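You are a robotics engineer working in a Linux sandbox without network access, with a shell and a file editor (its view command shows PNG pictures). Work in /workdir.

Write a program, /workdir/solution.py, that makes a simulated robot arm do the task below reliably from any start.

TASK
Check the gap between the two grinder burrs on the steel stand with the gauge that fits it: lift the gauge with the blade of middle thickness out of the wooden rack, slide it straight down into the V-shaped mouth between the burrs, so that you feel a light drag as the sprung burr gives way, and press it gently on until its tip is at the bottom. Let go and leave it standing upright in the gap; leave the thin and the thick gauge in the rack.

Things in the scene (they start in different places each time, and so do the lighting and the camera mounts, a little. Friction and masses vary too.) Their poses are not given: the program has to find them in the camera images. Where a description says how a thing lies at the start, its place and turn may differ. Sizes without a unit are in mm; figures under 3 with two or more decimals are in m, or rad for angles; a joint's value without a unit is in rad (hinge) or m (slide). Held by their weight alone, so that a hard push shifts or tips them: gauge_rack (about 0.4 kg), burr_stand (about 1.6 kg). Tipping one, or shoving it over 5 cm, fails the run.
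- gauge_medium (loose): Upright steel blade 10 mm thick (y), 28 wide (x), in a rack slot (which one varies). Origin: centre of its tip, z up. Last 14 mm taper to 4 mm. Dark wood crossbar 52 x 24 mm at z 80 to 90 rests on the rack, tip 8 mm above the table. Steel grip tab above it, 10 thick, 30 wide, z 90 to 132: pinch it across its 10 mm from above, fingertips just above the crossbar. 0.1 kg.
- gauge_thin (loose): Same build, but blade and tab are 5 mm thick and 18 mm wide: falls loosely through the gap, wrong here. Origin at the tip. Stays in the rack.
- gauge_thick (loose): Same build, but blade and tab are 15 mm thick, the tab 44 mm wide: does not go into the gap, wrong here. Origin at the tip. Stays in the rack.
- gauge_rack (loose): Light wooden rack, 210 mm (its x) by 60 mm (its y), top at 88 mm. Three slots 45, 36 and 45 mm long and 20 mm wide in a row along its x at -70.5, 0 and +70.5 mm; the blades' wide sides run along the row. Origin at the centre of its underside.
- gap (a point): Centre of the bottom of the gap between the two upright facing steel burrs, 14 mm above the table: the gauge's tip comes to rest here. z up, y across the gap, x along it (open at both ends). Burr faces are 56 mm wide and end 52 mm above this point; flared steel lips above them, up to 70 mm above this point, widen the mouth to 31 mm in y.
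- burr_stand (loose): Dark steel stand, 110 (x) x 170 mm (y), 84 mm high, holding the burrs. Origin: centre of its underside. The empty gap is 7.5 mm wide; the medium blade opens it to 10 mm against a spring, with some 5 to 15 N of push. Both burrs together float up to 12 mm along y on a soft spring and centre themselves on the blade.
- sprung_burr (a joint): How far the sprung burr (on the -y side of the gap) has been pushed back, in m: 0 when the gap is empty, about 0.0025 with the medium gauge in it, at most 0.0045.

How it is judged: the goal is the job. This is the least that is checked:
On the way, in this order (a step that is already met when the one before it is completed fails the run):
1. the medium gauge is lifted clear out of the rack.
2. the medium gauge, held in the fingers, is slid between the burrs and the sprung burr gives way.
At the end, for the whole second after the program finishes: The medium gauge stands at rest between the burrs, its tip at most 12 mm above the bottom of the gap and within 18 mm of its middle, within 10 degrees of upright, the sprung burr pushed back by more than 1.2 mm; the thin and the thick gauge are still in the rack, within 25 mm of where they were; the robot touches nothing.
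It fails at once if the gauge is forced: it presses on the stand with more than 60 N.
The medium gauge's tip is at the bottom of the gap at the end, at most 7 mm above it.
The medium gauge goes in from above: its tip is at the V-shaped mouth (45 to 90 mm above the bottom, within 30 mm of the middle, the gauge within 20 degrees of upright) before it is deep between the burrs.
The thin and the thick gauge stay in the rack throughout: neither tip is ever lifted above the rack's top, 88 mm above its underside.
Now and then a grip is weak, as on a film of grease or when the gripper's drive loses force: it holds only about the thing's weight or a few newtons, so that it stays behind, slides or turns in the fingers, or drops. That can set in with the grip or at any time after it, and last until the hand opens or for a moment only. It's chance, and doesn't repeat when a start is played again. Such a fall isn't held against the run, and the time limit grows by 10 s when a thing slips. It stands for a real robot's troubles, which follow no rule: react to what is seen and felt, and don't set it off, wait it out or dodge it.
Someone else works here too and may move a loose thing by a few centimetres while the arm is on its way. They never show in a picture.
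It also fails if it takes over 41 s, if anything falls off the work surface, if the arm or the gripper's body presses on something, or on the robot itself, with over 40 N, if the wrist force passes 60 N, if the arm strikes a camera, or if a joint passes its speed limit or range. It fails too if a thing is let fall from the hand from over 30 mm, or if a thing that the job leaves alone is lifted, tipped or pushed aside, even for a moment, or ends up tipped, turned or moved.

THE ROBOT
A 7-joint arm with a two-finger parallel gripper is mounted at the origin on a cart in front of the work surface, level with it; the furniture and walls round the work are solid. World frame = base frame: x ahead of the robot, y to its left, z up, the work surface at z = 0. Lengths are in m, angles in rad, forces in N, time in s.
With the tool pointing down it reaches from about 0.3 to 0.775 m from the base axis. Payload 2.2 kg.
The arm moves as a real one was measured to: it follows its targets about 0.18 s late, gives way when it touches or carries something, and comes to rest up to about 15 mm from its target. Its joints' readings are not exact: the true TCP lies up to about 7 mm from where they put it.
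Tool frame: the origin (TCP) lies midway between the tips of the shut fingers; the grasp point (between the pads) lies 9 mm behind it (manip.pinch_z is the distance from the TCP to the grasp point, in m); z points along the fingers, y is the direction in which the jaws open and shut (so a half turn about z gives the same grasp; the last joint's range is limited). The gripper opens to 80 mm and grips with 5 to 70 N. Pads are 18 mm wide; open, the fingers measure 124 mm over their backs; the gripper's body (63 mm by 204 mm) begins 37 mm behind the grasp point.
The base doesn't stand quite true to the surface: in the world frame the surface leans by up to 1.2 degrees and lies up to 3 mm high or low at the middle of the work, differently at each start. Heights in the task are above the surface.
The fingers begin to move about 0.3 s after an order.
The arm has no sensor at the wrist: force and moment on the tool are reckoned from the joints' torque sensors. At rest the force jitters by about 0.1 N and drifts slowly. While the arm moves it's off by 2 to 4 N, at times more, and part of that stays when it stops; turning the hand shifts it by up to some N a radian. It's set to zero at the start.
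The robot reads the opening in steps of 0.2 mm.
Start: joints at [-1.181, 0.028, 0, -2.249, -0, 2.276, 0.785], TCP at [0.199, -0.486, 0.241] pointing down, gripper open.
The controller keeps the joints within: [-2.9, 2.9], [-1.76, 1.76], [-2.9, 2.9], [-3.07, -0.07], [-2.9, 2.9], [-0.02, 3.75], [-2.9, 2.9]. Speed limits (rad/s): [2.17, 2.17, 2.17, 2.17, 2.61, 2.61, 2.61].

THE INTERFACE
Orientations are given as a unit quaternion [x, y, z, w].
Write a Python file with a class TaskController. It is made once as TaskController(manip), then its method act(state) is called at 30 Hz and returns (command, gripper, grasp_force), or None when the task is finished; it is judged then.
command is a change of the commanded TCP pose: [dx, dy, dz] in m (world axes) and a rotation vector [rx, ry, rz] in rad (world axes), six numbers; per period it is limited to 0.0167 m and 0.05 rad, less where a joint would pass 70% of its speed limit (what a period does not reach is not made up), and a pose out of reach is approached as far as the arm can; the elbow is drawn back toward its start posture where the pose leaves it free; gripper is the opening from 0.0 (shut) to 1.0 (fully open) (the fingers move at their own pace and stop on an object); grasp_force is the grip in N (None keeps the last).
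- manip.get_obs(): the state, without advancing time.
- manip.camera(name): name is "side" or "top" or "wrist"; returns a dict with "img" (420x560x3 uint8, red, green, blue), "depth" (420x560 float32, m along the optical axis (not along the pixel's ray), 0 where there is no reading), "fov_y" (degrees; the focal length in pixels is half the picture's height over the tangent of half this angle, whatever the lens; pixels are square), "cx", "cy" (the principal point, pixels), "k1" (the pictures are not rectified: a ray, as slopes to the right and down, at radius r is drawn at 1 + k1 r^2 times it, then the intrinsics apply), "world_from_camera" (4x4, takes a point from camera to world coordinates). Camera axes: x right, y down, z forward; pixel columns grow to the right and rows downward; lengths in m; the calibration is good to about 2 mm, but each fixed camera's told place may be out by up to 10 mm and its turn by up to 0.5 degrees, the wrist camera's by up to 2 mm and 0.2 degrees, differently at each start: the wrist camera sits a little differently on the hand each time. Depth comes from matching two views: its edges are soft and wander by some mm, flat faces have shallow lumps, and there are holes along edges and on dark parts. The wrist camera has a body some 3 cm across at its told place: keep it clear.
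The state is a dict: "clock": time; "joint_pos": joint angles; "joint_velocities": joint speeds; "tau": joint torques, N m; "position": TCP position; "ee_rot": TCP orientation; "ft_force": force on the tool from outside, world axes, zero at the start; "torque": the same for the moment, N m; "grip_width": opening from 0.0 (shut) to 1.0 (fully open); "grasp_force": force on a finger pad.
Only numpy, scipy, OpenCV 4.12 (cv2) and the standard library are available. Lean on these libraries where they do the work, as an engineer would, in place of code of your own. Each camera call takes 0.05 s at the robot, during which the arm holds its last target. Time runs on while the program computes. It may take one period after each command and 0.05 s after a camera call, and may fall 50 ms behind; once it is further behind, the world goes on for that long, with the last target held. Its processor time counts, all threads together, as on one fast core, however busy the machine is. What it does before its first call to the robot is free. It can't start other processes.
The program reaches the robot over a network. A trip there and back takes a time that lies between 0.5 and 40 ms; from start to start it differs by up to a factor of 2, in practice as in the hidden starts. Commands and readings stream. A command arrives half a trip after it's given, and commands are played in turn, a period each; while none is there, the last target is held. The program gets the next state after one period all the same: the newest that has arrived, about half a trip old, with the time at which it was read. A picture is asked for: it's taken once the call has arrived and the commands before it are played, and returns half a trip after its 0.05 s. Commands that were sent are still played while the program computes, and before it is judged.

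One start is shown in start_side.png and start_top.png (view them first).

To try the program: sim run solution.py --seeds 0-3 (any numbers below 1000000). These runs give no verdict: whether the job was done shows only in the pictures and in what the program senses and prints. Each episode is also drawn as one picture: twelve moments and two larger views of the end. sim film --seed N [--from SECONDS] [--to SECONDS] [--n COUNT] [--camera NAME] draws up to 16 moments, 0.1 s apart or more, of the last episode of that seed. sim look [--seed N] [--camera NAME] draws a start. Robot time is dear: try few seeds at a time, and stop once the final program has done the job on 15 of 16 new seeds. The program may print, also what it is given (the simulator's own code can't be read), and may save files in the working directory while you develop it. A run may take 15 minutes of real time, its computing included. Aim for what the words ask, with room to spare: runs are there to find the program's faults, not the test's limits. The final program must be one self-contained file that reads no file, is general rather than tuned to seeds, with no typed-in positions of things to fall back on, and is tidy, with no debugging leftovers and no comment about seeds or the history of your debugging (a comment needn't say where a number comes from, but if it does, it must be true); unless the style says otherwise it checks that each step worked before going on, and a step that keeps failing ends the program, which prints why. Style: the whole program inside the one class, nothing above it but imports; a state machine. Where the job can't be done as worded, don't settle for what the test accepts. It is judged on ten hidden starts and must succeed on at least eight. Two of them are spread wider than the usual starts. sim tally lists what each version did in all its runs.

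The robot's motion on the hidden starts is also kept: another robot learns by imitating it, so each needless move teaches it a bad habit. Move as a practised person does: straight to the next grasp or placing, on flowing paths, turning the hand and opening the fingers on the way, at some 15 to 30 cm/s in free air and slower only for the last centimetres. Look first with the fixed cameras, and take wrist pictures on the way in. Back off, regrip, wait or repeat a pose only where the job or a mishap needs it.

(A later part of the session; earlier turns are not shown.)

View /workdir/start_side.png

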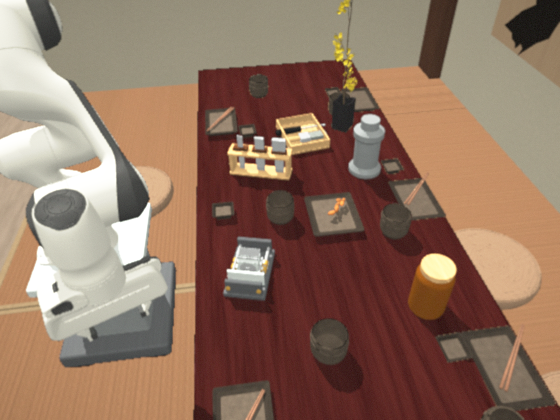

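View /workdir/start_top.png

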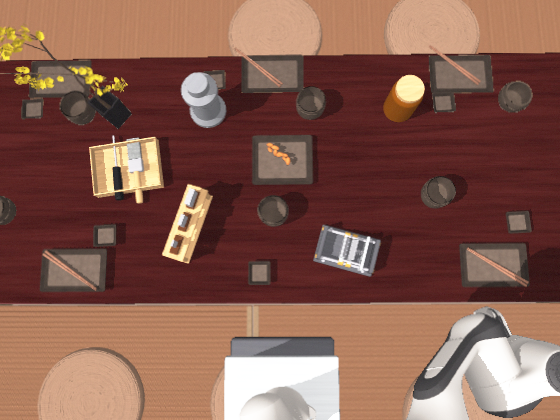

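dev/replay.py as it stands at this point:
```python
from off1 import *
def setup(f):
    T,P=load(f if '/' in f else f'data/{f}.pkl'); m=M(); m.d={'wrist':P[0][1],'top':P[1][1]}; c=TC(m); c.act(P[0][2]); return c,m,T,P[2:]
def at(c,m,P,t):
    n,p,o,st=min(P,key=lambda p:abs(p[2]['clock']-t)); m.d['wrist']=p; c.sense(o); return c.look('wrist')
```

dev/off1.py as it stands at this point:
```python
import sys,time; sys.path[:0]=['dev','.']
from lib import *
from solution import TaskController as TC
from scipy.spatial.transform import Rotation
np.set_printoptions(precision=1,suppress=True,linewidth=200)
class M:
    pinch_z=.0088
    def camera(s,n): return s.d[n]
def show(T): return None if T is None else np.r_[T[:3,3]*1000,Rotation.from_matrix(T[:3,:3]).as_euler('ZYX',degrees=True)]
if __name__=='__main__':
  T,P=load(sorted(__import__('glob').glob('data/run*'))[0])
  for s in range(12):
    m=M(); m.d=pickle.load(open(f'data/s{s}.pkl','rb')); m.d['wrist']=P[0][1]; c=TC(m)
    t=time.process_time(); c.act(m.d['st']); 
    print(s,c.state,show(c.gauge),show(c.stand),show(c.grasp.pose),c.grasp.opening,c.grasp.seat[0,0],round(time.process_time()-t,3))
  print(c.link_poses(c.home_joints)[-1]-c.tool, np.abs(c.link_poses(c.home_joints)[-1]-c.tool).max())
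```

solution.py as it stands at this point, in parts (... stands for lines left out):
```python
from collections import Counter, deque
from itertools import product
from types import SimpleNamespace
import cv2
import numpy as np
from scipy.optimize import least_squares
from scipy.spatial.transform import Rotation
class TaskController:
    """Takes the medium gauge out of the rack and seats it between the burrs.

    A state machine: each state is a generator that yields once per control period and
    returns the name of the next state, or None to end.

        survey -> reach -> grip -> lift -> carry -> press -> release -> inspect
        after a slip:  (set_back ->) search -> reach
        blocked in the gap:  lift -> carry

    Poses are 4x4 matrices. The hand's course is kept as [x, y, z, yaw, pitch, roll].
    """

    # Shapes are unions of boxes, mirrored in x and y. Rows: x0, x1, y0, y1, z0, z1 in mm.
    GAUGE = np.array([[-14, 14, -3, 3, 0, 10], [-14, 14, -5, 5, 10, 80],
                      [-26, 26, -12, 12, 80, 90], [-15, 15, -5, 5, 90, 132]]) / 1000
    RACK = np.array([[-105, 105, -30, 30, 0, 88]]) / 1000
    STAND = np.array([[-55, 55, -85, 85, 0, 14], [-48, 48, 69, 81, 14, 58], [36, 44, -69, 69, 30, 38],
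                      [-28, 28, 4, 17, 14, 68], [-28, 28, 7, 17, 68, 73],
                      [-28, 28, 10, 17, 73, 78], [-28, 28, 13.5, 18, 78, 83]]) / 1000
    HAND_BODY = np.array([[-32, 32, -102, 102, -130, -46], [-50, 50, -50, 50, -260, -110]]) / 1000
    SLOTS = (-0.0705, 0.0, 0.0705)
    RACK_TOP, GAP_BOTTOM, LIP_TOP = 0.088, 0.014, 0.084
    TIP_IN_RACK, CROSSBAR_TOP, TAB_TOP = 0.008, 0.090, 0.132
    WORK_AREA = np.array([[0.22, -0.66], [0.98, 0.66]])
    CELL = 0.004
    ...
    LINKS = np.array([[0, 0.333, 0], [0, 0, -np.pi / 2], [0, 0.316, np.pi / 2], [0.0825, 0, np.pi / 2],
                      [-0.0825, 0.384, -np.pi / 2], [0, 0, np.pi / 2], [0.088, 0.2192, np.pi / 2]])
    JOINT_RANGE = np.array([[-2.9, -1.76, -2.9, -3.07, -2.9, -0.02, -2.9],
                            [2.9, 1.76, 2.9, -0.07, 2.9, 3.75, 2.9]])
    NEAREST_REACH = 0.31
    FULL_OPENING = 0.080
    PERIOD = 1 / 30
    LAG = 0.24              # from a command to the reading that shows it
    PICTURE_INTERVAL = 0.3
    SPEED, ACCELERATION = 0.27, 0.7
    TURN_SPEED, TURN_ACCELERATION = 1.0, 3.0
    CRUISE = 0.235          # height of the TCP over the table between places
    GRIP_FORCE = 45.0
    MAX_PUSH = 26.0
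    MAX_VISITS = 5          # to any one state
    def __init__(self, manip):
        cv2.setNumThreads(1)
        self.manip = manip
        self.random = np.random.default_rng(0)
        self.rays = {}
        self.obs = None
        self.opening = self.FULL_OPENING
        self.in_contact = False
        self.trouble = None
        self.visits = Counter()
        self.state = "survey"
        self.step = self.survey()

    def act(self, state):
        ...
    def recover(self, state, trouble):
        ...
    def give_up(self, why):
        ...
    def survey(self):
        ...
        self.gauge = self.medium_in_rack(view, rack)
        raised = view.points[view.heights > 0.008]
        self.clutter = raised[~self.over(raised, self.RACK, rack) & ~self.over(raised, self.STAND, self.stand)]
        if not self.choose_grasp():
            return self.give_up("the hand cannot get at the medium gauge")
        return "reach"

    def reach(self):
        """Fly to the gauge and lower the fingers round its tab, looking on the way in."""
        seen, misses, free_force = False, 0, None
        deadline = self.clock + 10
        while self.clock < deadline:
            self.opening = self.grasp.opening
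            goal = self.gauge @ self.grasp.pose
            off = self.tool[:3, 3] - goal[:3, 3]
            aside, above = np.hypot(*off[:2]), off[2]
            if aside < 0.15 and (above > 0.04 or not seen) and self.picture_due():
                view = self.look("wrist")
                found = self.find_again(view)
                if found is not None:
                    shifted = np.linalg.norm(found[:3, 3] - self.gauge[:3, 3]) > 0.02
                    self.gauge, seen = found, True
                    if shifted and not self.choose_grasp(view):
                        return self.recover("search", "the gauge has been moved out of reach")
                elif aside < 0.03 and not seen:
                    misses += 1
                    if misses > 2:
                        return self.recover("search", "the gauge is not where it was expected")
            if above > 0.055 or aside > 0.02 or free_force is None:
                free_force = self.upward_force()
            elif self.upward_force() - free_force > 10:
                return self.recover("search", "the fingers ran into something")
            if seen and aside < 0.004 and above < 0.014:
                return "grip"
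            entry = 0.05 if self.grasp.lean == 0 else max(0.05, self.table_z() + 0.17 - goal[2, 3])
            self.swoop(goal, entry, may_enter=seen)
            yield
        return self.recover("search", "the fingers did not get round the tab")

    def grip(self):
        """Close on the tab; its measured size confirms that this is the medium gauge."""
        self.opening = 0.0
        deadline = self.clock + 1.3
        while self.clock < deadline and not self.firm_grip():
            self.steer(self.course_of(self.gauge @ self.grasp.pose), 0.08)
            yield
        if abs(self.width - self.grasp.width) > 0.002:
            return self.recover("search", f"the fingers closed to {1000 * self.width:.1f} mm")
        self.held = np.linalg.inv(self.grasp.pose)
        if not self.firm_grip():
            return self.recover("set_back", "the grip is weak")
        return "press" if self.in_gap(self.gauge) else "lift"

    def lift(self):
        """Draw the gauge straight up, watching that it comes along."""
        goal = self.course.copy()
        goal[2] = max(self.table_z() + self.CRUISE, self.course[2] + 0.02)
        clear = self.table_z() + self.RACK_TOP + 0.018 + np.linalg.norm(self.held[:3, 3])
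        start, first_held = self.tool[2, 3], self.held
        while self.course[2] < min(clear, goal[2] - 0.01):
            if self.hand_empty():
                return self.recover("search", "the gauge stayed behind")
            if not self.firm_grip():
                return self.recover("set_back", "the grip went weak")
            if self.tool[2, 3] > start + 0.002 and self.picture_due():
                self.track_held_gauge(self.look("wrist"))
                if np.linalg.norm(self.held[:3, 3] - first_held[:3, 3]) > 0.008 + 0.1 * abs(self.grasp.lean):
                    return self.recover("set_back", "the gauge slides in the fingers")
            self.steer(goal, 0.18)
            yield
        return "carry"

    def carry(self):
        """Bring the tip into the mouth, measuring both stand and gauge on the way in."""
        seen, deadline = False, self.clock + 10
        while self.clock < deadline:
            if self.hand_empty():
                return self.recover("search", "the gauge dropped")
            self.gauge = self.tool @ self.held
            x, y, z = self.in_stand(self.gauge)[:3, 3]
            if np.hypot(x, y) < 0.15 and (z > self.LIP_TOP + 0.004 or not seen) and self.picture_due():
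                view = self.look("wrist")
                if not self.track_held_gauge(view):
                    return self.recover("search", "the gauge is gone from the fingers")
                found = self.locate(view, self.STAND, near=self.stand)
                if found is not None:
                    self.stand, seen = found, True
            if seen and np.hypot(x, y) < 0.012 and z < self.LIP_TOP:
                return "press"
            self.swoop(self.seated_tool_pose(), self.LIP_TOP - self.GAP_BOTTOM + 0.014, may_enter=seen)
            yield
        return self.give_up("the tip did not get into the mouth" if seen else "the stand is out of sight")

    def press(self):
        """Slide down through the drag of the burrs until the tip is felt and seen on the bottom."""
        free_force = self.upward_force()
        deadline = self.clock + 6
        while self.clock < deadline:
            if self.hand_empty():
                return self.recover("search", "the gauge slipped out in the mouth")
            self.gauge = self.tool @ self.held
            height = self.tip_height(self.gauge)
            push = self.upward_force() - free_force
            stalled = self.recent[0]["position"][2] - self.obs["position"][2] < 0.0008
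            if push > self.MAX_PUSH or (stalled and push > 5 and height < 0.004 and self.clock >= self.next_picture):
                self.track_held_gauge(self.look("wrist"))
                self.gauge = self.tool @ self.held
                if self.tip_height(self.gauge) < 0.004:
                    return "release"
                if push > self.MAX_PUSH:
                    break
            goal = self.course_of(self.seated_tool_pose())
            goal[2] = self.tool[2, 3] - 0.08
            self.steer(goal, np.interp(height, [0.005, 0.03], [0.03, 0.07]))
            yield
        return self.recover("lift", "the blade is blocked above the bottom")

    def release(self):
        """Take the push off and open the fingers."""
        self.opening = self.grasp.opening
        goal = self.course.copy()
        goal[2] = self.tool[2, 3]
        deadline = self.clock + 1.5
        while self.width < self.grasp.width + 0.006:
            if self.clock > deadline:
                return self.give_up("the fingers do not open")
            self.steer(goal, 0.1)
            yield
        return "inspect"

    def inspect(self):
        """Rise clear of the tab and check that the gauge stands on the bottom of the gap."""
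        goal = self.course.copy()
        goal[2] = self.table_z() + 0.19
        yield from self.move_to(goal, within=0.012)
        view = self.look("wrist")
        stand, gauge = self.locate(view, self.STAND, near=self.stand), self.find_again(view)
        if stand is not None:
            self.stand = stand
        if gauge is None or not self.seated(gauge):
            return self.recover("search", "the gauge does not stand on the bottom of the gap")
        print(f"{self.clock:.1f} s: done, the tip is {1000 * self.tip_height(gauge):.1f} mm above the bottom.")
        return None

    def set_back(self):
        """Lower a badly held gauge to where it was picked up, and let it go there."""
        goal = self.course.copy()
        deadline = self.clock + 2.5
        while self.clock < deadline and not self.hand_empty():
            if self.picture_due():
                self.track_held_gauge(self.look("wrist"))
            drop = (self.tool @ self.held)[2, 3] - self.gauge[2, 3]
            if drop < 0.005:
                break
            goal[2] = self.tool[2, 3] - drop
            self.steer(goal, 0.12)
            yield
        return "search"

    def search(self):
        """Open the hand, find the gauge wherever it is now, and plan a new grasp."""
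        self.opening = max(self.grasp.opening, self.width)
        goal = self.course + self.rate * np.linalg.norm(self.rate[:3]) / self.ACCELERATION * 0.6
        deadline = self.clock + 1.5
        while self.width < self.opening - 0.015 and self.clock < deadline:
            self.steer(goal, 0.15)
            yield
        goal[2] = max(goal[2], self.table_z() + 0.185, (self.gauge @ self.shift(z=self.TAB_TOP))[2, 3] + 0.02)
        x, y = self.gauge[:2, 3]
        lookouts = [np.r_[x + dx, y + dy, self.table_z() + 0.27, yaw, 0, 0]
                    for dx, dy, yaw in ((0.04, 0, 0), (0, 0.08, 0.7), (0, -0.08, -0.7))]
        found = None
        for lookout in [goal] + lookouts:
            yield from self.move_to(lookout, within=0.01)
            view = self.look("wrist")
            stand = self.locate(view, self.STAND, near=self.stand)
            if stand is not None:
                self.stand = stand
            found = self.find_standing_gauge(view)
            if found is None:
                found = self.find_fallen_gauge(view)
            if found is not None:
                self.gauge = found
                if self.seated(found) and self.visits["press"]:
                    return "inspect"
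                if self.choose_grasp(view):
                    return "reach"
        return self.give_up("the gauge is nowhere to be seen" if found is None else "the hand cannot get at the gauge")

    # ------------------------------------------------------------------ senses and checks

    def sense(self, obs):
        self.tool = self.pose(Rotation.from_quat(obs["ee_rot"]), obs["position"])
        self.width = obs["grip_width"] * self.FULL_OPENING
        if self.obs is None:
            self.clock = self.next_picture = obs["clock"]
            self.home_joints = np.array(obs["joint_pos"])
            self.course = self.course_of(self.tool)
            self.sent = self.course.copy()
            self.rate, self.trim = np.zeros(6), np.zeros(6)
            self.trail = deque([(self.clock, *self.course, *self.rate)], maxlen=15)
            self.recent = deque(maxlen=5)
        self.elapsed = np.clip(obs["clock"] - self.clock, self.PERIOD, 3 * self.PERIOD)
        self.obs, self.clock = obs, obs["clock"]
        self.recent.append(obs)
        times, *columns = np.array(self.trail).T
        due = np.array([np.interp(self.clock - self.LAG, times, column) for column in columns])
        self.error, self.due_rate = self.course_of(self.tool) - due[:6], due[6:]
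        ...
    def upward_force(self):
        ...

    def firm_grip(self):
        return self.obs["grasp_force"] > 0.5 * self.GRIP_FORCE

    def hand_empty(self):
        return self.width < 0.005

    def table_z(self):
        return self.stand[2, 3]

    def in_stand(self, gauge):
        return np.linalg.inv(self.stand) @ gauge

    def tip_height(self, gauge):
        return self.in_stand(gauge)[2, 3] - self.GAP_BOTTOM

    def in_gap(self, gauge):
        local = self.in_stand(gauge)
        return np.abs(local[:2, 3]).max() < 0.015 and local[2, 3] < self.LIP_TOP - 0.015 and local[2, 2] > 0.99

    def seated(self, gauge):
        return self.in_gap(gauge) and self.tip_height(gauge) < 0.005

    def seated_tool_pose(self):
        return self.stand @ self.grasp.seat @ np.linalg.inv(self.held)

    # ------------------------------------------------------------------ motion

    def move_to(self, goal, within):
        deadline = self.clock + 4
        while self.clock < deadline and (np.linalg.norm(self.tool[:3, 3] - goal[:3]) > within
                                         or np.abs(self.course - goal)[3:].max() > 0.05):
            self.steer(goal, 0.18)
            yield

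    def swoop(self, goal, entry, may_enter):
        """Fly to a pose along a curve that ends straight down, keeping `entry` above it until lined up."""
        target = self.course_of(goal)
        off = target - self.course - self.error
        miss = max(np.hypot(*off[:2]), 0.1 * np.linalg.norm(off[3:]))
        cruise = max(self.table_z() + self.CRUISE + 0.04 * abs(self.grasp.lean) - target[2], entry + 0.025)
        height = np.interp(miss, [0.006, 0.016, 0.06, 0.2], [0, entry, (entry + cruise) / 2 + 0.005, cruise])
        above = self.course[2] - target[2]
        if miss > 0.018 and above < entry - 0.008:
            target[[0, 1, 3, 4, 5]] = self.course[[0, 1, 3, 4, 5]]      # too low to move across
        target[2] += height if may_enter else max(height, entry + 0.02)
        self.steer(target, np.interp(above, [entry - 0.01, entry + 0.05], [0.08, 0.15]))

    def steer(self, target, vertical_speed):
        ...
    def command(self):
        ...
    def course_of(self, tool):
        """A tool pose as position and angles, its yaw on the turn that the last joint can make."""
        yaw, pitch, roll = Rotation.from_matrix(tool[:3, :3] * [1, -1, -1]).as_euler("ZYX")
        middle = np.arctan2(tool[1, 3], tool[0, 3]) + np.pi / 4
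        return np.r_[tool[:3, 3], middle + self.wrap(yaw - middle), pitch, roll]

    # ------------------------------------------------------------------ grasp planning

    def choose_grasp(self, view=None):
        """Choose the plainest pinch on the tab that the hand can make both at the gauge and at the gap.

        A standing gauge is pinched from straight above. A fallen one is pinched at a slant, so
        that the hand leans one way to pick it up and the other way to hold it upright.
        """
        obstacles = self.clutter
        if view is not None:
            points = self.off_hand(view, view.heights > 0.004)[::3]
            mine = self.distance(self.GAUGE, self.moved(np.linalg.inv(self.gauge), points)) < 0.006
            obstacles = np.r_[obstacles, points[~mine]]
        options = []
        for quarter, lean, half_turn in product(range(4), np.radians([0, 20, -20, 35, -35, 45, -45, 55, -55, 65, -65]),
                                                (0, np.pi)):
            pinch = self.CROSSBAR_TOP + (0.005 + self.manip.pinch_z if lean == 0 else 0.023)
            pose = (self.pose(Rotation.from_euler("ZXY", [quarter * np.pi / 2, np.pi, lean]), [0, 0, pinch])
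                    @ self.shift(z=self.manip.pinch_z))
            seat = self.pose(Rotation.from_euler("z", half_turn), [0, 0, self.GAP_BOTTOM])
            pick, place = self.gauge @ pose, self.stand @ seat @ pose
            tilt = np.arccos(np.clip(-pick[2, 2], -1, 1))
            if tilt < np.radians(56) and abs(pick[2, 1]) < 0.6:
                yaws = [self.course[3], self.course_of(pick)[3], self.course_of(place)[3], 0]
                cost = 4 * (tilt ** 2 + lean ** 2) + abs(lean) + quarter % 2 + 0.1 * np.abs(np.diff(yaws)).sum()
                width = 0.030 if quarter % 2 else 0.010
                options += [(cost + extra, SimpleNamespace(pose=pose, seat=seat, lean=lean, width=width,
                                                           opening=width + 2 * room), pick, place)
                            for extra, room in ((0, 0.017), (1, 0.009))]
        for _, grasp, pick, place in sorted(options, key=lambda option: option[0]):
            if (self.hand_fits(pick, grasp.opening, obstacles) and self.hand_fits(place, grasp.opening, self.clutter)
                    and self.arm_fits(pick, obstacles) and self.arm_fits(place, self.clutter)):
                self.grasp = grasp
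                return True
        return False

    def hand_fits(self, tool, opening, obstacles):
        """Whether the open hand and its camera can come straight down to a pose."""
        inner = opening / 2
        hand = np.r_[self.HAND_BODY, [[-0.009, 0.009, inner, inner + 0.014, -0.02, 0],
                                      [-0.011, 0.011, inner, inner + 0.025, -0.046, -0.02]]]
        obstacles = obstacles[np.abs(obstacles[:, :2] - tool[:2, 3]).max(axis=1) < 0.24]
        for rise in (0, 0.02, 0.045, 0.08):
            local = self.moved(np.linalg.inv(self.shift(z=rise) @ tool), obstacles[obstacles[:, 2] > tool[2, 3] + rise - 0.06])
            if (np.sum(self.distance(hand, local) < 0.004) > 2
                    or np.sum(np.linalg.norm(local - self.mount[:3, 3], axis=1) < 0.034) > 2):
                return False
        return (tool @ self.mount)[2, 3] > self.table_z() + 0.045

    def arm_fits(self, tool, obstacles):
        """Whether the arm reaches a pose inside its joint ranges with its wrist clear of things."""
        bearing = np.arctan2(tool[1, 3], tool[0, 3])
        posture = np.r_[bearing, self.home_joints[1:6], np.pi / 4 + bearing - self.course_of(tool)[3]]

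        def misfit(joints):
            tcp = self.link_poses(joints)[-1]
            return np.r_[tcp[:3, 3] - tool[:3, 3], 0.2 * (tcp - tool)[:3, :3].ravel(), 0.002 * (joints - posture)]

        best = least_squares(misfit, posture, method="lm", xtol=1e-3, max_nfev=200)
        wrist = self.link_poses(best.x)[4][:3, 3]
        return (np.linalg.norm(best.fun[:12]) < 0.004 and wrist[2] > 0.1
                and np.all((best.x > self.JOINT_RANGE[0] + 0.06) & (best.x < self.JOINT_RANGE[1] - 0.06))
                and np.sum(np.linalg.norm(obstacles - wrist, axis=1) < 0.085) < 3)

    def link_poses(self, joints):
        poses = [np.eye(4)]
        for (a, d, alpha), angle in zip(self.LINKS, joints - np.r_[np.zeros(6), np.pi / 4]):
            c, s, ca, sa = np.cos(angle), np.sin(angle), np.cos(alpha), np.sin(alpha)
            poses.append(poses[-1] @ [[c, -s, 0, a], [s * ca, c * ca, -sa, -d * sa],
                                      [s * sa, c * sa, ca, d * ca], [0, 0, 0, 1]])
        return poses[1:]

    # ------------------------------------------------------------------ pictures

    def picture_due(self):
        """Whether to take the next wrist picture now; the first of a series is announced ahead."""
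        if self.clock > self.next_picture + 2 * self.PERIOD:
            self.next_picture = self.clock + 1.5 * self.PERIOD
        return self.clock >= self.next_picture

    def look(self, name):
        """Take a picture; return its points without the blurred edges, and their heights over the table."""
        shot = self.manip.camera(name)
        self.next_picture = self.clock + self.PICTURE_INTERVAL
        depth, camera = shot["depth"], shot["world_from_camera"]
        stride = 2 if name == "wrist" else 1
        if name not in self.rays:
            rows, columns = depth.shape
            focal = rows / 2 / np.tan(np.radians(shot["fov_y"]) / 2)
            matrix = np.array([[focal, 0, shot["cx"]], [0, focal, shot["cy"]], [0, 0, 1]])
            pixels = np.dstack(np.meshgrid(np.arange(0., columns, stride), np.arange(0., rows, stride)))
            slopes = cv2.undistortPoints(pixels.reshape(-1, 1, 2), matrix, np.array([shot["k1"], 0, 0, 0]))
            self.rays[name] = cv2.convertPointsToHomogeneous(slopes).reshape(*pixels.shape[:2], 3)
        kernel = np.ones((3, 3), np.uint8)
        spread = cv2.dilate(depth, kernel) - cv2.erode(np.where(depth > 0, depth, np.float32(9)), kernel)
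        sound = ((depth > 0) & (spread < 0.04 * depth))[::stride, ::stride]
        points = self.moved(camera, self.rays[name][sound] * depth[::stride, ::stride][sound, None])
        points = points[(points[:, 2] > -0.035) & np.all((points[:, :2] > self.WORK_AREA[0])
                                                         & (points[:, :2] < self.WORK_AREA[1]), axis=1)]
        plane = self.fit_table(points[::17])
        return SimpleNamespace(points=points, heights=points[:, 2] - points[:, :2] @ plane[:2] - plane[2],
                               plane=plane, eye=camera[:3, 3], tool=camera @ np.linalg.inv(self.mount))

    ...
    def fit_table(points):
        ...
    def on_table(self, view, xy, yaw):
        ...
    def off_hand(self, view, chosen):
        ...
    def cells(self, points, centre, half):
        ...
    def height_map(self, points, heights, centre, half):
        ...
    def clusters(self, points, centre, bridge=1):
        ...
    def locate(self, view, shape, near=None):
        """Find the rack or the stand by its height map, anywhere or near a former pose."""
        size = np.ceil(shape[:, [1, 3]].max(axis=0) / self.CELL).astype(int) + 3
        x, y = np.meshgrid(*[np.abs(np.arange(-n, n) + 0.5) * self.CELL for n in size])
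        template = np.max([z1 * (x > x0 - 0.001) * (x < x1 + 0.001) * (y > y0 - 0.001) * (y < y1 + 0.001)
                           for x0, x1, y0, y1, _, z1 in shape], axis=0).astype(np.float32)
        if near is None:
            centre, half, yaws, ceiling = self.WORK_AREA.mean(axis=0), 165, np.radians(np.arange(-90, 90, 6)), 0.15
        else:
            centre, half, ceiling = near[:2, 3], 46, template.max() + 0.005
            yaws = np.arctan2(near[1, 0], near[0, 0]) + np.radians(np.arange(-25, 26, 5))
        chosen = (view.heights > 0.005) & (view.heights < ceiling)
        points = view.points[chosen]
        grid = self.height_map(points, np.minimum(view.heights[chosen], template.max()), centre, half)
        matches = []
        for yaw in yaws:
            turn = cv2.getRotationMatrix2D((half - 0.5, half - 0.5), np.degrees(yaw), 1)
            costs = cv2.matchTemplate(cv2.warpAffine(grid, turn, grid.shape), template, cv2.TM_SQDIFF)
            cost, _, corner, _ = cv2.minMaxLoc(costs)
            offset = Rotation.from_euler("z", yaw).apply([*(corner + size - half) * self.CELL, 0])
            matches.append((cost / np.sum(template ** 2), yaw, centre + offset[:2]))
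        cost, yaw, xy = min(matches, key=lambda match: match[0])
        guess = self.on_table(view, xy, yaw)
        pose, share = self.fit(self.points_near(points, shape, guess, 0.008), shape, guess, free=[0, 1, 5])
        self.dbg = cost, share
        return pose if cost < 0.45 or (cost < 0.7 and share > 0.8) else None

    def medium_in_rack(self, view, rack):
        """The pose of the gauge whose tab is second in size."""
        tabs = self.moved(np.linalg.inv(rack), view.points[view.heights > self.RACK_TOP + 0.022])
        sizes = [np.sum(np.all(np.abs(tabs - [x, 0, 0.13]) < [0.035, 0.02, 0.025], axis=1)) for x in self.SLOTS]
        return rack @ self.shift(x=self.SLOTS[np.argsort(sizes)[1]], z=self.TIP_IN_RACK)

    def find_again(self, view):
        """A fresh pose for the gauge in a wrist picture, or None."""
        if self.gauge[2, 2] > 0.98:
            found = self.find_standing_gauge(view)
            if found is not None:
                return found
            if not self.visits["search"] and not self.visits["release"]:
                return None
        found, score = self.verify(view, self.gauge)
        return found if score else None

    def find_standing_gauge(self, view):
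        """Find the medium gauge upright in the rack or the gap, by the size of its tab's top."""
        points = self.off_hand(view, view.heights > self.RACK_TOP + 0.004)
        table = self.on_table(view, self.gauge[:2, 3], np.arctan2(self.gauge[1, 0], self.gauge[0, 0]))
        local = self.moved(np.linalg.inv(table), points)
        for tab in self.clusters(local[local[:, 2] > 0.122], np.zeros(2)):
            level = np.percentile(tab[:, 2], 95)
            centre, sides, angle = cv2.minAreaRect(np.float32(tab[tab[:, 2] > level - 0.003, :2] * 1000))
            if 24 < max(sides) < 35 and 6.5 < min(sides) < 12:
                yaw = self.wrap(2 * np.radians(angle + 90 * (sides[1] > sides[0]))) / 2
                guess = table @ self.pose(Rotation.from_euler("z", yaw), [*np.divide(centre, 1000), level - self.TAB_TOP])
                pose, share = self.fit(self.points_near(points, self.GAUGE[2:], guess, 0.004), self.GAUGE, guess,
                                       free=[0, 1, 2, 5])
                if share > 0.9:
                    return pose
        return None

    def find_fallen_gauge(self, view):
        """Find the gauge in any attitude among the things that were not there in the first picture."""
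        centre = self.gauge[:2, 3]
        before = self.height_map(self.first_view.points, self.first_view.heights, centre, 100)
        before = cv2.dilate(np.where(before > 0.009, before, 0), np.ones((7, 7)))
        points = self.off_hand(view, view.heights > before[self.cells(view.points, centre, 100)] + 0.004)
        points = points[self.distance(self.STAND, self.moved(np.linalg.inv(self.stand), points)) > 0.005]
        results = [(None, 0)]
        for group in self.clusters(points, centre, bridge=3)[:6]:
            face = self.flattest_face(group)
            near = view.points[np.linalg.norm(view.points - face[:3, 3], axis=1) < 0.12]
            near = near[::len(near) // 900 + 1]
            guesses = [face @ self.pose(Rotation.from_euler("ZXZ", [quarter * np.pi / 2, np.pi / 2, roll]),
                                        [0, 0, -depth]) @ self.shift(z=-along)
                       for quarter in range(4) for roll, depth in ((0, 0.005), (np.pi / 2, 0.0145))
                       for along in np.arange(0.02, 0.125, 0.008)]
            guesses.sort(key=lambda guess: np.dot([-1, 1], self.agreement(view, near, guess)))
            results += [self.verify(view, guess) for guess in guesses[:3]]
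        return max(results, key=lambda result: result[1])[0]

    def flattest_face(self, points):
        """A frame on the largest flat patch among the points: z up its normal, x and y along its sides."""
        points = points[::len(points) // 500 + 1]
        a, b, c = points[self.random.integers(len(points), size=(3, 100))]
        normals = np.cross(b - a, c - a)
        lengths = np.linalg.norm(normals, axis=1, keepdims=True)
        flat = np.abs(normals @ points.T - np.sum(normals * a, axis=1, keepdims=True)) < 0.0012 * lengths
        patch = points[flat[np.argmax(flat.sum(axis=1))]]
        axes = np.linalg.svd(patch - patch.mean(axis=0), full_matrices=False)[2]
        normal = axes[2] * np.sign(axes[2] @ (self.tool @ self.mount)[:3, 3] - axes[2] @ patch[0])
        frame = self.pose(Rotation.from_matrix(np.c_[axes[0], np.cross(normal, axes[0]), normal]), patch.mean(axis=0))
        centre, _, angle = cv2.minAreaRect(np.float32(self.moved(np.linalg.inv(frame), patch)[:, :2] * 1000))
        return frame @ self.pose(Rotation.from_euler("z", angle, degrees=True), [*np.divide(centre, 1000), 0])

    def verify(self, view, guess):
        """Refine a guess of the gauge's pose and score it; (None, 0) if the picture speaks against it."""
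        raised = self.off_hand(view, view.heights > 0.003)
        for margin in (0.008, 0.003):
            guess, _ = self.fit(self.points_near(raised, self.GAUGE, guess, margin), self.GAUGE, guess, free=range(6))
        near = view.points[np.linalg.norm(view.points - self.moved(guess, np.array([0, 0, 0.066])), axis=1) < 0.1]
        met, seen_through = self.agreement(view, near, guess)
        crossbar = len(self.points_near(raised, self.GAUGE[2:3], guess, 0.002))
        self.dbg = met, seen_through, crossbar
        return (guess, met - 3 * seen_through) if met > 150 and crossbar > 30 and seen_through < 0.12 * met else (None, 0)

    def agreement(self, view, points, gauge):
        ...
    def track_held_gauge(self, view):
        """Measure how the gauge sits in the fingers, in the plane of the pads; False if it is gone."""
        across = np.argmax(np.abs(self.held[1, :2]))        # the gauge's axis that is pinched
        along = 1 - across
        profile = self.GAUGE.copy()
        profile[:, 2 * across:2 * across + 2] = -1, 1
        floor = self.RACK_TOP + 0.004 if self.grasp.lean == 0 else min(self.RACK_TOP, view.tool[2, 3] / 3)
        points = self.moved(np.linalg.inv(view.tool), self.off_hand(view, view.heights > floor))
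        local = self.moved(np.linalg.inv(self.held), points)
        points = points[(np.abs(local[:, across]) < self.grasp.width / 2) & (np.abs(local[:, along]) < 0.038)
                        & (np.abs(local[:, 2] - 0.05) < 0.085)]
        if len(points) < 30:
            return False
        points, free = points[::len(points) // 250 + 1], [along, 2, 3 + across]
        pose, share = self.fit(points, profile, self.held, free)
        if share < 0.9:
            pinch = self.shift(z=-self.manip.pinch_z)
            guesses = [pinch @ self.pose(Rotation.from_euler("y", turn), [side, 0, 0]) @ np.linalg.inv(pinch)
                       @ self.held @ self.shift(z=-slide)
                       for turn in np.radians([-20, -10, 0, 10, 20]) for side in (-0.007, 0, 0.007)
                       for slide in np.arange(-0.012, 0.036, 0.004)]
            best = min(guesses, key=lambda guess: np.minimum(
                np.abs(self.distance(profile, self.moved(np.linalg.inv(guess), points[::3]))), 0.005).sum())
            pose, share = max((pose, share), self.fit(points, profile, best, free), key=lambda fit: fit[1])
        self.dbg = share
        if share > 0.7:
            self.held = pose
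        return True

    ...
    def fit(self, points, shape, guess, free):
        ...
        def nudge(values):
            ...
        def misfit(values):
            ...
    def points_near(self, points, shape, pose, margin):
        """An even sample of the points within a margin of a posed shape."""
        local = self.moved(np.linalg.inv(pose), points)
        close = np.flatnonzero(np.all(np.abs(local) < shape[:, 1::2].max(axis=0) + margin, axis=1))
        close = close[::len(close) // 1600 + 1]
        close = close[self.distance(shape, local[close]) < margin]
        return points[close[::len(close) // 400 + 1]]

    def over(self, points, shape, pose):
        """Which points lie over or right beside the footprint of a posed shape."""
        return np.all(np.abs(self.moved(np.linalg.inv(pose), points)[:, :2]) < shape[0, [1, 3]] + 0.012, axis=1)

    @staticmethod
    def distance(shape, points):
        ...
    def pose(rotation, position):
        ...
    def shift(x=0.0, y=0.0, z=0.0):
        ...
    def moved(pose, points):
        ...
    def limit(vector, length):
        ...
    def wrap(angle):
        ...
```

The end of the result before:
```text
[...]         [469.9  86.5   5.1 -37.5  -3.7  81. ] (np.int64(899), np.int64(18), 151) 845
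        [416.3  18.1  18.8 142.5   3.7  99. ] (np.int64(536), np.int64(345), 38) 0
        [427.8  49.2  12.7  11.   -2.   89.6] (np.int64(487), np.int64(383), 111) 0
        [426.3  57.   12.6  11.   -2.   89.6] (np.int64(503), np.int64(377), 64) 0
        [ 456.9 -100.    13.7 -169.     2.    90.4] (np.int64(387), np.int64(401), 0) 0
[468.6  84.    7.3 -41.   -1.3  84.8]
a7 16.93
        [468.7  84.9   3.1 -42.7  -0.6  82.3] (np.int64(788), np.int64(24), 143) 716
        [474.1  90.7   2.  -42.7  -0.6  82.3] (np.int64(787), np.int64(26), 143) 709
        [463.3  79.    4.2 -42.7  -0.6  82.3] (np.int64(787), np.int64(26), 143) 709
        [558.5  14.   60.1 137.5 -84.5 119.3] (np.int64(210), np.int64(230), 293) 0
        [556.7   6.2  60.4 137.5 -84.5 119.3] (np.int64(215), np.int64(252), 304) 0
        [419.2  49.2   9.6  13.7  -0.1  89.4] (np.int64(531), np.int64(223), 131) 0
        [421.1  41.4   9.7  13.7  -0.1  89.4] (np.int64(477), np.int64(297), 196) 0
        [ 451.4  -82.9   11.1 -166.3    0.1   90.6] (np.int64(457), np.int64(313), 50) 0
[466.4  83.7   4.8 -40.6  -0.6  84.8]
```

```bash
cd /workdir; python3 - <<'E'
s=open('solution.py').read()
def between(a,b,new):
    global s
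    i=s.index(a); j=s.index(b,i); s=s[:i]+new+s[j:]
def rep(a,b):
    global s
    assert s.count(a)==1,(a,s.count(a)); s=s.replace(a,b)

rep('''        after a slip:  (set_back ->) search -> reach
        blocked in the gap:  lift -> carry
''','''        weak grip:           set_back -> regrip -> grip
        gauge lost:          search -> reach
        fallen and hemmed in: reach -> grip -> lift -> put_down -> search
        blocked in the gap:  lift -> carry
''')
rep('''        self.trouble = None
''','''        self.stand_seen = False
        self.trouble = None
''')
between('    def reach(self):','    def release(self):','''    def reach(self):
        """Fly to the gauge and lower the fingers round its tab, looking on the way in."""
        seen, misses, free_force = self.visits["search"] > 0, 0, self.upward_force()
        deadline = self.clock + 10
        while self.clock < deadline:
            self.opening = self.grasp.opening
            goal = self.gauge @ self.grasp.pose
            aside, above = self.offset_from(goal)
            if aside < 0.15 and (above > 0.04 or not seen) and self.picture_due():
                view = self.look("wrist")
                found = self.find_again(view)
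                if found is not None:
                    shifted = np.linalg.norm(found[:3, 3] - self.gauge[:3, 3]) > 0.02
                    self.gauge, seen, misses = found, True, 0
                    if shifted and not self.choose_grasp(view):
                        return self.recover("search", "the gauge has been moved out of reach")
                elif aside < 0.03 and above > 0.06:
                    misses += 1
                    if misses > 2:
                        return self.recover("search", "the gauge is not where it was expected")
            if above > 0.055 or aside > 0.02:
                free_force = self.upward_force()
            elif self.upward_force() - free_force > 10:
                return self.recover("search", "the fingers ran into something")
            if seen and aside < 0.004 and above < 0.014:
                return "grip"
            entry = 0.05 if self.upright(self.gauge) else max(0.05, self.table_z() + 0.17 - goal[2, 3])
            self.swoop(goal, entry, slow=0.04, may_enter=seen)
            yield
        return self.recover("search", "the fingers did not get round the tab")

    def grip(self):
        """Close on the gauge; its measured size confirms that this is the medium one."""
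        self.opening = 0.0
        deadline = self.clock + 1.3
        while self.clock < deadline and not self.firm_grip():
            self.steer(self.course_of(self.gauge @ self.grasp.pose), 0.08)
            yield
        if abs(self.width - self.grasp.width) > 0.0025:
            return self.recover("search", f"the fingers closed to {1000 * self.width:.1f} mm")
        self.held = np.linalg.inv(self.grasp.pose)
        if not self.firm_grip():
            return self.recover("regrip", "the grip is weak")
        return "press" if self.in_gap(self.gauge) else "lift"

    def lift(self):
        """Draw the gauge straight up, watching that it comes along."""
        goal = self.course.copy()
        goal[2] = max(self.table_z() + self.CRUISE, self.course[2] + 0.02)
        clear = self.table_z() + self.RACK_TOP + 0.018 + np.linalg.norm(self.held[:3, 3])
        start, first_held = self.tool[2, 3], self.held
        while self.course[2] < min(clear, goal[2] - 0.01):
            if self.hand_empty():
                return self.recover("search", "the gauge stayed behind")
            if not self.firm_grip():
                return self.recover("set_back", "the grip went weak")
            if self.upright(self.gauge) and self.tool[2, 3] > start + 0.002 and self.picture_due():
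                self.track_held_gauge(self.look("wrist"))
                if self.held[2, 3] - first_held[2, 3] > 0.006:
                    return self.recover("set_back", "the gauge slides in the fingers")
            self.steer(goal, 0.18)
            yield
        return "carry" if self.grasp.resting_place is None else "put_down"

    def carry(self):
        """Bring the tip into the mouth, measuring both stand and gauge on the way in."""
        mouth = self.LIP_TOP - self.GAP_BOTTOM
        deadline = self.clock + 10
        while self.clock < deadline:
            if self.hand_empty():
                return self.recover("search", "the gauge dropped")
            self.gauge = self.tool @ self.held
            aside, above = np.hypot(*self.in_stand(self.gauge)[:2, 3]), self.tip_height(self.gauge)
            if aside < 0.15 and (above > mouth + 0.004 or not self.stand_seen) and self.picture_due():
                view = self.look("wrist")
                if not self.track_held_gauge(view):
                    return self.recover("search", "the gauge is gone from the fingers")
                self.update_stand(view)
            if self.stand_seen and aside < 0.012 and above < mouth:
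                return "press"
            self.swoop(self.seated_tool_pose(), entry=mouth + 0.014, slow=mouth, may_enter=self.stand_seen)
            yield
        return self.give_up("the tip did not get into the mouth" if self.stand_seen else "the stand is out of sight")

    def press(self):
        """Slide down through the drag of the burrs until the tip is felt and seen on the bottom."""
        free_force = self.upward_force()
        goal = self.course_of(self.seated_tool_pose())
        goal[2] -= 0.09
        deadline = self.clock + 6
        while self.clock < deadline:
            if self.hand_empty():
                return self.recover("search", "the gauge slipped out in the mouth")
            self.gauge = self.tool @ self.held
            height = self.tip_height(self.gauge)
            push = self.upward_force() - free_force
            stalled = self.recent[0]["position"][2] - self.obs["position"][2] < 0.0008
            if push > self.MAX_PUSH or (stalled and push > 5 and height < 0.004 and self.clock >= self.next_picture):
                self.track_held_gauge(self.look("wrist"))
                self.gauge = self.tool @ self.held
                if self.tip_height(self.gauge) < 0.004:
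                    return "release"
                if push > self.MAX_PUSH:
                    break
            self.steer(goal, np.interp(height, [0.005, 0.03], [0.03, 0.07]))
            yield
        return self.recover("lift", "the blade is blocked above the bottom")

''')
between('    def release(self):','    # ------------------------------------------------------------------ senses','''    def release(self):
        """Take the push off and open the fingers."""
        goal = self.course.copy()
        goal[2] = self.tool[2, 3]
        opened = yield from self.open_fingers(goal, by=0.006)
        return "inspect" if opened else self.give_up("the fingers do not open")

    def inspect(self):
        """Rise clear of the tab and check that the gauge stands on the bottom of the gap."""
        goal = self.course.copy()
        goal[2] = max(goal[2], self.table_z() + 0.19)
        yield from self.move_to(goal, within=0.012)
        view = self.look("wrist")
        self.update_stand(view)
        gauge = self.find_again(view)
        if gauge is None or not self.seated(gauge):
            return self.recover("search", "the gauge does not stand on the bottom of the gap")
        print(f"{self.clock:.1f} s: done, the tip is {1000 * self.tip_height(gauge):.1f} mm above the bottom.")
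        return None

    def set_back(self):
        """Lower a badly held gauge until it rests where it was picked up."""
        goal = self.course.copy()
        deadline = self.clock + 2.5
        while self.clock < deadline:
            if self.hand_empty():
                return self.recover("search", "the gauge slid out")
            if self.upright(self.gauge) and self.picture_due():
                self.track_held_gauge(self.look("wrist"))
            drop = (self.tool @ self.held)[2, 3] - self.gauge[2, 3]
            goal[2] = self.tool[2, 3] - drop
            if drop < 0.004 and abs(self.course[2] - goal[2]) < 0.01:
                break
            self.steer(goal, 0.12)
            yield
        return "regrip"

    def regrip(self):
        """Open the fingers and slide them back down the tab for a fresh grip."""
        if not (yield from self.open_fingers(self.course.copy(), by=0.008)):
            return self.give_up("the fingers do not open")
        yield from self.move_to(self.course_of(self.gauge @ self.grasp.pose), within=0.008)
        return "grip"

    def put_down(self):
        """Lay a fallen gauge where there is room to take it by its tab."""
        goal = self.grasp.resting_place @ self.grasp.pose
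        free_force, deadline = self.upward_force(), self.clock + 10
        while self.clock < deadline:
            if self.hand_empty():
                return self.recover("search", "the gauge dropped")
            aside, above = self.offset_from(goal)
            if above > 0.04:
                free_force = self.upward_force()
            elif above < 0.003 or self.upward_force() - free_force > 6:
                return "search"
            self.swoop(goal, entry=0.16, slow=0.04, may_enter=True)
            yield
        return self.give_up("the gauge could not be laid down")

    def search(self):
        """Open the hand, find the gauge wherever it is now, and plan a new grasp."""
        x, y = self.tool[:2, 3] - self.due_rate[:2] * 0.3
        here = np.r_[x, y, self.tool[2, 3], self.course[3:]]
        if not (yield from self.open_fingers(here, by=0.008)):
            return self.give_up("the fingers do not open")
        here[2] = self.table_z() + np.clip(self.tool[2, 3] - self.table_z() + 0.04, 0.185, 0.25)
        lookouts = [here] + [np.r_[x + dx, y + dy, self.table_z() + 0.27, yaw, 0, 0]
                             for dx, dy, yaw in ((0.03, 0.05, 0.7), (0.03, -0.05, -0.7), (-0.05, 0, 0))]
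        found = None
        for lookout in lookouts:
            yield from self.move_to(lookout, within=0.015)
            view = self.look("wrist")
            self.update_stand(view)
            found = self.find_standing_gauge(view)
            if found is None:
                found = self.find_fallen_gauge(view)
            if found is not None:
                self.gauge = found
                if self.seated(found) and self.visits["press"]:
                    return "inspect"
                if self.choose_grasp(view):
                    return "reach"
        return self.give_up("the gauge is nowhere to be seen" if found is None else "the hand cannot get at the gauge")

''')
rep('''    def table_z(self):
        return self.stand[2, 3]
''','''    def table_z(self):
        return self.plane @ [*self.tool[:2, 3], 1]

    def offset_from(self, goal):
        """How far the TCP is to the side of a pose, and above it."""
        off = self.tool[:3, 3] - goal[:3, 3]
        return np.hypot(*off[:2]), off[2]

    @staticmethod
    def upright(gauge):
        return gauge[2, 2] > np.cos(np.radians(8))
''')
rep("return np.abs(local[:2, 3]).max() < 0.015 and local[2, 3] < self.LIP_TOP - 0.015 and local[2, 2] > 0.99",
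    "return np.abs(local[:2, 3]).max() < 0.015 and local[2, 3] < self.LIP_TOP - 0.015 and self.upright(local)")
rep('''    def move_to(self''','''    def open_fingers(self, goal, by):
        """Steer to a goal while the fingers open; returns whether they came off the gauge."""
        self.opening = min(max(self.grasp.opening, self.width + by + 0.004), self.FULL_OPENING)
        wanted = min(max(self.grasp.width, self.width if self.firm_grip() else 0) + by, self.opening - 0.002)
        deadline = self.clock + 1.5
        while self.width < wanted and self.clock < deadline:
            self.steer(goal, 0.1)
            yield
        return self.width >= wanted

    def move_to(self''')
rep('''    def swoop(self, goal, entry, may_enter):
        """Fly to a pose along a curve that ends straight down, keeping `entry` above it until lined up."""''',
'''    def swoop(self, goal, entry, slow, may_enter):
        """Fly to a pose along a curve that ends straight down.

        The hand keeps `entry` above the pose until it is lined up, and goes gently for the last `slow`.
        """''')
rep("self.CRUISE + 0.04 * abs(self.grasp.lean) - target[2]","self.CRUISE + 0.03 * self.grasp.slanted - target[2]")
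rep("np.interp(above, [entry - 0.01, entry + 0.05], [0.08, 0.15])","np.interp(above, [slow, slow + 0.06], [0.08, 0.16])")
between('    def choose_grasp(','    def hand_fits','''    def choose_grasp(self, view=None):
        """Plan a grasp that takes the gauge to the gap or, failing that, to a clear spot; False if none."""
        obstacles = self.clutter
        if not self.upright(self.gauge):
            points = self.off_hand(view, view.heights > 0.004)
            others = self.distance(self.GAUGE, self.moved(np.linalg.inv(self.gauge), points)) > 0.007
            obstacles = self.thinned(np.r_[obstacles, points[others]])
        grasp = self.grasp_for_gap(self.gauge, obstacles) or self.grasp_for_moving(obstacles)
        if grasp is not None:
            self.grasp = grasp
        return grasp is not None

    def grasp_for_gap(self, gauge, obstacles):
        """A pinch on the tab that the hand can make both at the gauge and at the gap.

        A standing gauge is pinched from straight above. A fallen one is pinched at a slant, so
        that the hand leans one way to pick it up and the other way to hold it upright.
        """
        plain = [(self.CROSSBAR_TOP + 0.005 + self.manip.pinch_z, 0)]
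        slanted = [(along, lean) for along in (0.113, 0.122) for lean in (20, 35, 45, 55, 65)]
        for grasp in self.pinches(gauge, plain + slanted, obstacles, lean_cost=4):
            yaw = self.course_of(gauge @ grasp.pose)[3]
            seats = [self.pose(Rotation.from_euler("z", turn), [0, 0, self.GAP_BOTTOM]) for turn in (0, np.pi)]
            yaws = [self.course_of(self.stand @ seat @ grasp.pose)[3] for seat in seats]
            for index in np.argsort(np.abs(np.subtract(yaws, yaw / 2))):
                if self.robot_fits(self.stand @ seats[index] @ grasp.pose, grasp.opening, self.clutter):
                    grasp.seat = seats[index]
                    return grasp
        return None

    def grasp_for_moving(self, obstacles):
        """Any pinch on a lying gauge, with a clear spot to lay it on."""
        if abs(self.gauge[2, 2]) > 0.5:
            return None
        holds = list(product((0.062, 0.04, 0.02, 0.105, 0.122), (45, 65, 85, 105, 125)))
        grasp = next(self.pinches(self.gauge, holds, obstacles, lean_cost=0), None)
        if grasp is None:
            return None
        corners = np.array([corner for box in self.GAUGE for corner in product(*box.reshape(3, 2))])
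        for spot, turn in product(self.clear_spots(obstacles), np.radians([0, 40, -40, 80, -80, 120, -120, 180])):
            place = self.pose(Rotation.from_euler("z", turn), [0, 0, 0]) @ self.gauge
            place[:3, 3] = spot - place[:3, 2] * 0.08
            place[2, 3] += spot[2] - self.moved(place, corners)[:, 2].min()
            if (next(self.pinches(place, [(0.113, 45)], obstacles, lean_cost=0), None)
                    and self.robot_fits(place @ grasp.pose, grasp.opening, obstacles)):
                grasp.resting_place = place
                return grasp
        return None

    def pinches(self, gauge, holds, obstacles, lean_cost):
        """The grasps that the robot can make on a gauge, plainest first.

        A hold is a distance from the tip and an angle, in degrees, between fingers and blade.
        """
        options = []
        for (along, lean), sign, quarter in product(holds, (1, -1), range(4)):
            turn = Rotation.from_euler("ZXY", [90 * quarter, 180, sign * lean], degrees=True)
            pick = gauge @ self.pose(turn, [0, 0, along]) @ self.shift(z=self.manip.pinch_z)
            tilt = np.arccos(np.clip(-pick[2, 2], -1, 1))
            if tilt > np.radians(56) or abs(pick[2, 1]) > 0.6 or (lean == 0 and sign < 0):
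                continue
            pick[2, 3] = max(pick[2, 3], self.plane @ [*pick[:2, 3], 1] + 0.003 + 0.009 * np.sin(tilt))
            yaw = self.course_of(pick)[3]
            cost = (4 * tilt ** 2 + lean_cost * np.radians(lean) ** 2 + (lean > 0) + quarter % 2
                    + 0.1 * (abs(yaw) + abs(yaw - self.course[3])) + 10 * abs(along - 0.07))
            width = 0.0295 if quarter % 2 else 0.010
            options += [(cost + extra, pick, width, width + 2 * room, lean > 0) for extra, room in ((0, 0.017), (1, 0.007))]
        for _, pick, width, opening, slanted in sorted(options, key=lambda option: option[0]):
            if self.robot_fits(pick, opening, obstacles):
                yield SimpleNamespace(pose=np.linalg.inv(gauge) @ pick, width=width, opening=opening,
                                      slanted=slanted, seat=None, resting_place=None)

    def clear_spots(self, obstacles):
        """A few points of bare table in easy reach, roomy and near ones first."""
        view, centre = self.first_view, self.WORK_AREA.mean(axis=0)
        bare = np.zeros((330, 330), np.uint8)
        bare[self.cells(view.points[np.abs(view.heights) < 0.008], centre, 165)] = 1
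        bare = cv2.morphologyEx(bare, cv2.MORPH_CLOSE, np.ones((3, 3)))
        bare[self.cells(obstacles[obstacles[:, 2] > self.table_z() + 0.012], centre, 165)] = 0
        room = cv2.distanceTransform(bare, cv2.DIST_L2, 3)[::8, ::8] * self.CELL
        rows, columns = np.nonzero(room > 0.07)
        spots = centre + (8 * np.c_[columns, rows] - 165) * self.CELL
        cost = (np.linalg.norm(spots - self.gauge[:2, 3], axis=1) - 4 * room[rows, columns]
                + 3 * np.abs(np.linalg.norm(spots, axis=1) - 0.55))
        return [np.r_[spot, self.plane @ [*spot, 1]] for spot in spots[np.argsort(cost)[:12]]]

    def robot_fits(self, tool, opening, obstacles):
        obstacles = obstacles[np.abs(obstacles[:, :2] - tool[:2, 3]).max(axis=1) < 0.3]
        return self.hand_fits(tool, opening, obstacles) and self.arm_fits(tool, obstacles)

''')
between('    def hand_fits','    def arm_fits','''    def hand_fits(self, tool, opening, obstacles):
        """Whether the open hand and its camera can come straight down to a pose."""
        if (tool @ self.mount)[2, 3] < self.table_z() + 0.045:
            return False
        inner = opening / 2
        hand = np.r_[self.HAND_BODY, [[-0.009, 0.009, inner, inner + 0.014, -0.02, 0],
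                                      [-0.011, 0.011, inner, inner + 0.025, -0.046, -0.02]]]
        for rise in (0, 0.02, 0.045, 0.08):
            raised = self.shift(z=rise) @ tool
            local = self.moved(np.linalg.inv(raised), obstacles[obstacles[:, 2] > raised[2, 3] - 0.06])
            local = local[np.all(np.abs(local[:, :2]) < 0.12, axis=1)]
            if (np.sum(self.distance(hand, local) < 0.004) > 2
                    or np.sum(np.linalg.norm(local - self.mount[:3, 3], axis=1) < 0.034) > 2):
                return False
        return True

''')
rep('''        plane = self.fit_table(points[::17])
''','''        plane = self.plane = self.fit_table(points[::17])
''')
rep('''    def medium_in_rack''','''    def update_stand(self, view):
        found = self.locate(view, self.STAND, near=self.stand)
        if found is not None:
            self.stand, self.stand_seen = found, True

    def medium_in_rack''')
rep("(cost < 0.7 and share > 0.8)","(cost < 0.75 and share > 0.85)")
between('    def find_again','    def find_standing_gauge','''    def find_again(self, view):
        """A fresh pose for the gauge in a wrist picture, or None."""
        found = self.find_standing_gauge(view) if self.upright(self.gauge) else None
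        if found is None and self.visits["grip"]:
            found, _ = self.verify(view, self.gauge)
        return found

''')
between('    def find_fallen_gauge','    def verify','''    def find_fallen_gauge(self, view):
        """Find the gauge in any attitude among the things that were not there in the first picture."""
        centre = self.tool[:2, 3]
        before = self.height_map(self.first_view.points, self.first_view.heights, centre, 100)
        before = cv2.dilate(np.where(before > 0.009, before + 0.006, 0).astype(np.float32), np.ones((7, 7)))
        points = self.off_hand(view, view.heights > before[self.cells(view.points, centre, 100)] + 0.004)
        points = points[self.distance(self.STAND, self.moved(np.linalg.inv(self.stand), points)) > 0.005]
        results = [(None, 0)]
        for group in self.clusters(points, centre, bridge=2)[:6]:
            for face in self.flat_faces(group, view.eye):
                near = view.points[np.linalg.norm(view.points - face[:3, 3], axis=1) < 0.12]
                near = near[::len(near) // 900 + 1]
                guesses = [face @ self.pose(Rotation.from_euler("ZXZ", [quarter * np.pi / 2, np.pi / 2, roll]),
                                            [0, 0, -depth]) @ self.shift(z=-along)
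                           for quarter in range(4) for roll, depth in ((0, 0.005), (np.pi / 2, 0.0145))
                           for along in np.arange(0.02, 0.125, 0.008)]
                guesses.sort(key=lambda guess: np.dot([-1, 1], self.agreement(view, near, guess)))
                results += [self.verify(view, guess) for guess in guesses[:2]]
        return max(results, key=lambda result: result[1])[0]

    def flat_faces(self, points, eye):
        """Frames on the largest flat patches among the points: z toward the eye, x and y along the sides."""
        points = points[::len(points) // 600 + 1]
        for _ in range(3):
            if len(points) < 30:
                return
            a, b, c = points[self.random.integers(len(points), size=(3, 100))]
            normals = np.cross(b - a, c - a)
            lengths = np.linalg.norm(normals, axis=1, keepdims=True)
            flat = np.abs(normals @ points.T - np.sum(normals * a, axis=1, keepdims=True)) < 0.0012 * lengths
            flat = flat[np.argmax(flat.sum(axis=1))]
            patch, points = points[flat], points[~flat]
            if len(patch) < 25:
                return
            along, _, normal = np.linalg.svd(patch - patch.mean(axis=0), full_matrices=False)[2]
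            normal = normal * np.copysign(1, normal @ (eye - patch[0]))
            frame = self.pose(Rotation.from_matrix(np.c_[along, np.cross(normal, along), normal]), patch.mean(axis=0))
            centre, _, angle = cv2.minAreaRect(np.float32(self.moved(np.linalg.inv(frame), patch)[:, :2] * 1000))
            yield frame @ self.pose(Rotation.from_euler("z", angle, degrees=True), [*np.divide(centre, 1000), 0])

''')
rep('''        floor = self.RACK_TOP + 0.004 if self.grasp.lean == 0 else min(self.RACK_TOP, view.tool[2, 3] / 3)
        points = self.moved(np.linalg.inv(view.tool), self.off_hand(view, view.heights > floor))''','''        points = self.moved(np.linalg.inv(view.tool), self.off_hand(view, view.heights > self.RACK_TOP + 0.004))''')
rep('''    def over(self''','''    def thinned(self, points):
        """One point from each cell of a spatial grid."""
        return points[np.unique(np.round(points / self.CELL) @ [1e6, 1e3, 1], return_index=True)[1]]

    def over(self''')
open('solution.py','w').write(s)
E
cd dev; cat > t4.py <<'E'
from replay import *
from collections import Counter
for f,ts in (('a5',(8.94,22.19,33.8)),('a6',(8.79,)),('a7',(12.07,13.64,15.03))):
    c,m,T,P=setup(f)
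    for t in ts:
        v=at(c,m,P,t); c.update_stand(v); t0=time.process_time(); g=c.find_fallen_gauge(v); t1=time.process_time()
        c.gauge=g; ok=c.choose_grasp(v)
        print(f,t,show(g),ok,show(c.grasp.pose),c.grasp.opening,show(c.grasp.resting_place),round(t1-t0,2),round(time.process_time()-t1,2))
rng=np.random.default_rng(0); res=Counter()
T,P=load('data/a6.pkl')
for s in range(12):
    m=M(); m.d=pickle.load(open(f'data/s{s}.pkl','rb')); m.d['wrist']=P[0][1]; c=TC(m); c.act(m.d['st'])
    v=c.first_view; obs=c.thinned(v.points[v.heights>.009]); g0=c.gauge.copy(); n=0
    while n<8:
        u=rng.uniform(.05,.95); xy=g0[:2,3]*(1-u)+c.stand[:2,3]*u+rng.normal(0,.02,2)
        g=c.on_table(v,xy,rng.choice([0,np.pi],p=[.7,.3])+rng.normal(0,.5))@c.pose(Rotation.from_euler('x',83,degrees=True),[0,0,.003])
        if (c.distance(c.GAUGE,c.moved(np.linalg.inv(g),obs))<.003).sum()>1 or c.over(c.moved(g,np.array([[0,0,0],[0,0,.13]])),c.STAND,c.stand).any(): continue
        n+=1; c.gauge=g; t0=time.process_time()
        r='direct' if c.grasp_for_gap(g,obs) else 'move' if c.grasp_for_moving(obs) else 'nospot' if next(c.pinches(g,list(__import__('itertools').product((0.062, 0.04, 0.02, 0.105, 0.122), (45, 65, 85, 105, 125))),obs,0),None) else 'none'
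        res[r]+=1; res['t'+r]=max(res['t'+r],round(time.process_time()-t0,2))
print(res)
E
OMP_NUM_THREADS=1 python3 t4.py
```

```text
a5 8.94 [474.7 109.2   0.3 -11.8  -0.8  84. ] False [ -0.   0.  95.   0.   0. 180.] 0.044000000000000004 None 0.41 0.26
a5 22.19 [476.2 109.3   0.3 -11.4  -1.6  84. ] False [ -0.   0.  95.   0.   0. 180.] 0.044000000000000004 None 0.29 0.28
a5 33.8 [477.2 110.5  -0.3 -12.5  -0.4  83.9] False [ -0.   0.  95.   0.   0. 180.] 0.044000000000000004 None 0.37 0.26
a6 8.79 [446.3 -33.1   6.8  25.6   0.2  83.4] True [ -0.   -5.9 106.8  90.   45.  180. ] 0.0635 None 0.4 0.03
a7 12.07 [465.4  82.    3.  -41.   -1.1  84.5] False [  0.   0.  95.   0.   0. 180.] 0.044000000000000004 None 0.51 0.24
a7 13.64 [467.8  83.6   5.5 -41.   -1.   84.7] False [  0.   0.  95.   0.   0. 180.] 0.044000000000000004 None 0.55 0.24
a7 15.03 [468.6  84.    7.3 -41.   -1.3  84.8] True [  0.2   3.9  14.7  90.   45.  180. ] 0.0635 [ 469.8 -100.6   11.    79.    -1.3   84.8] 0.46 0.32
Counter({'move': 38, 'direct': 36, 'none': 21, 'tnospot': 2.19, 'nospot': 1, 'tmove': 0.85, 'tnone': 0.49, 'tdirect': 0.18})
```

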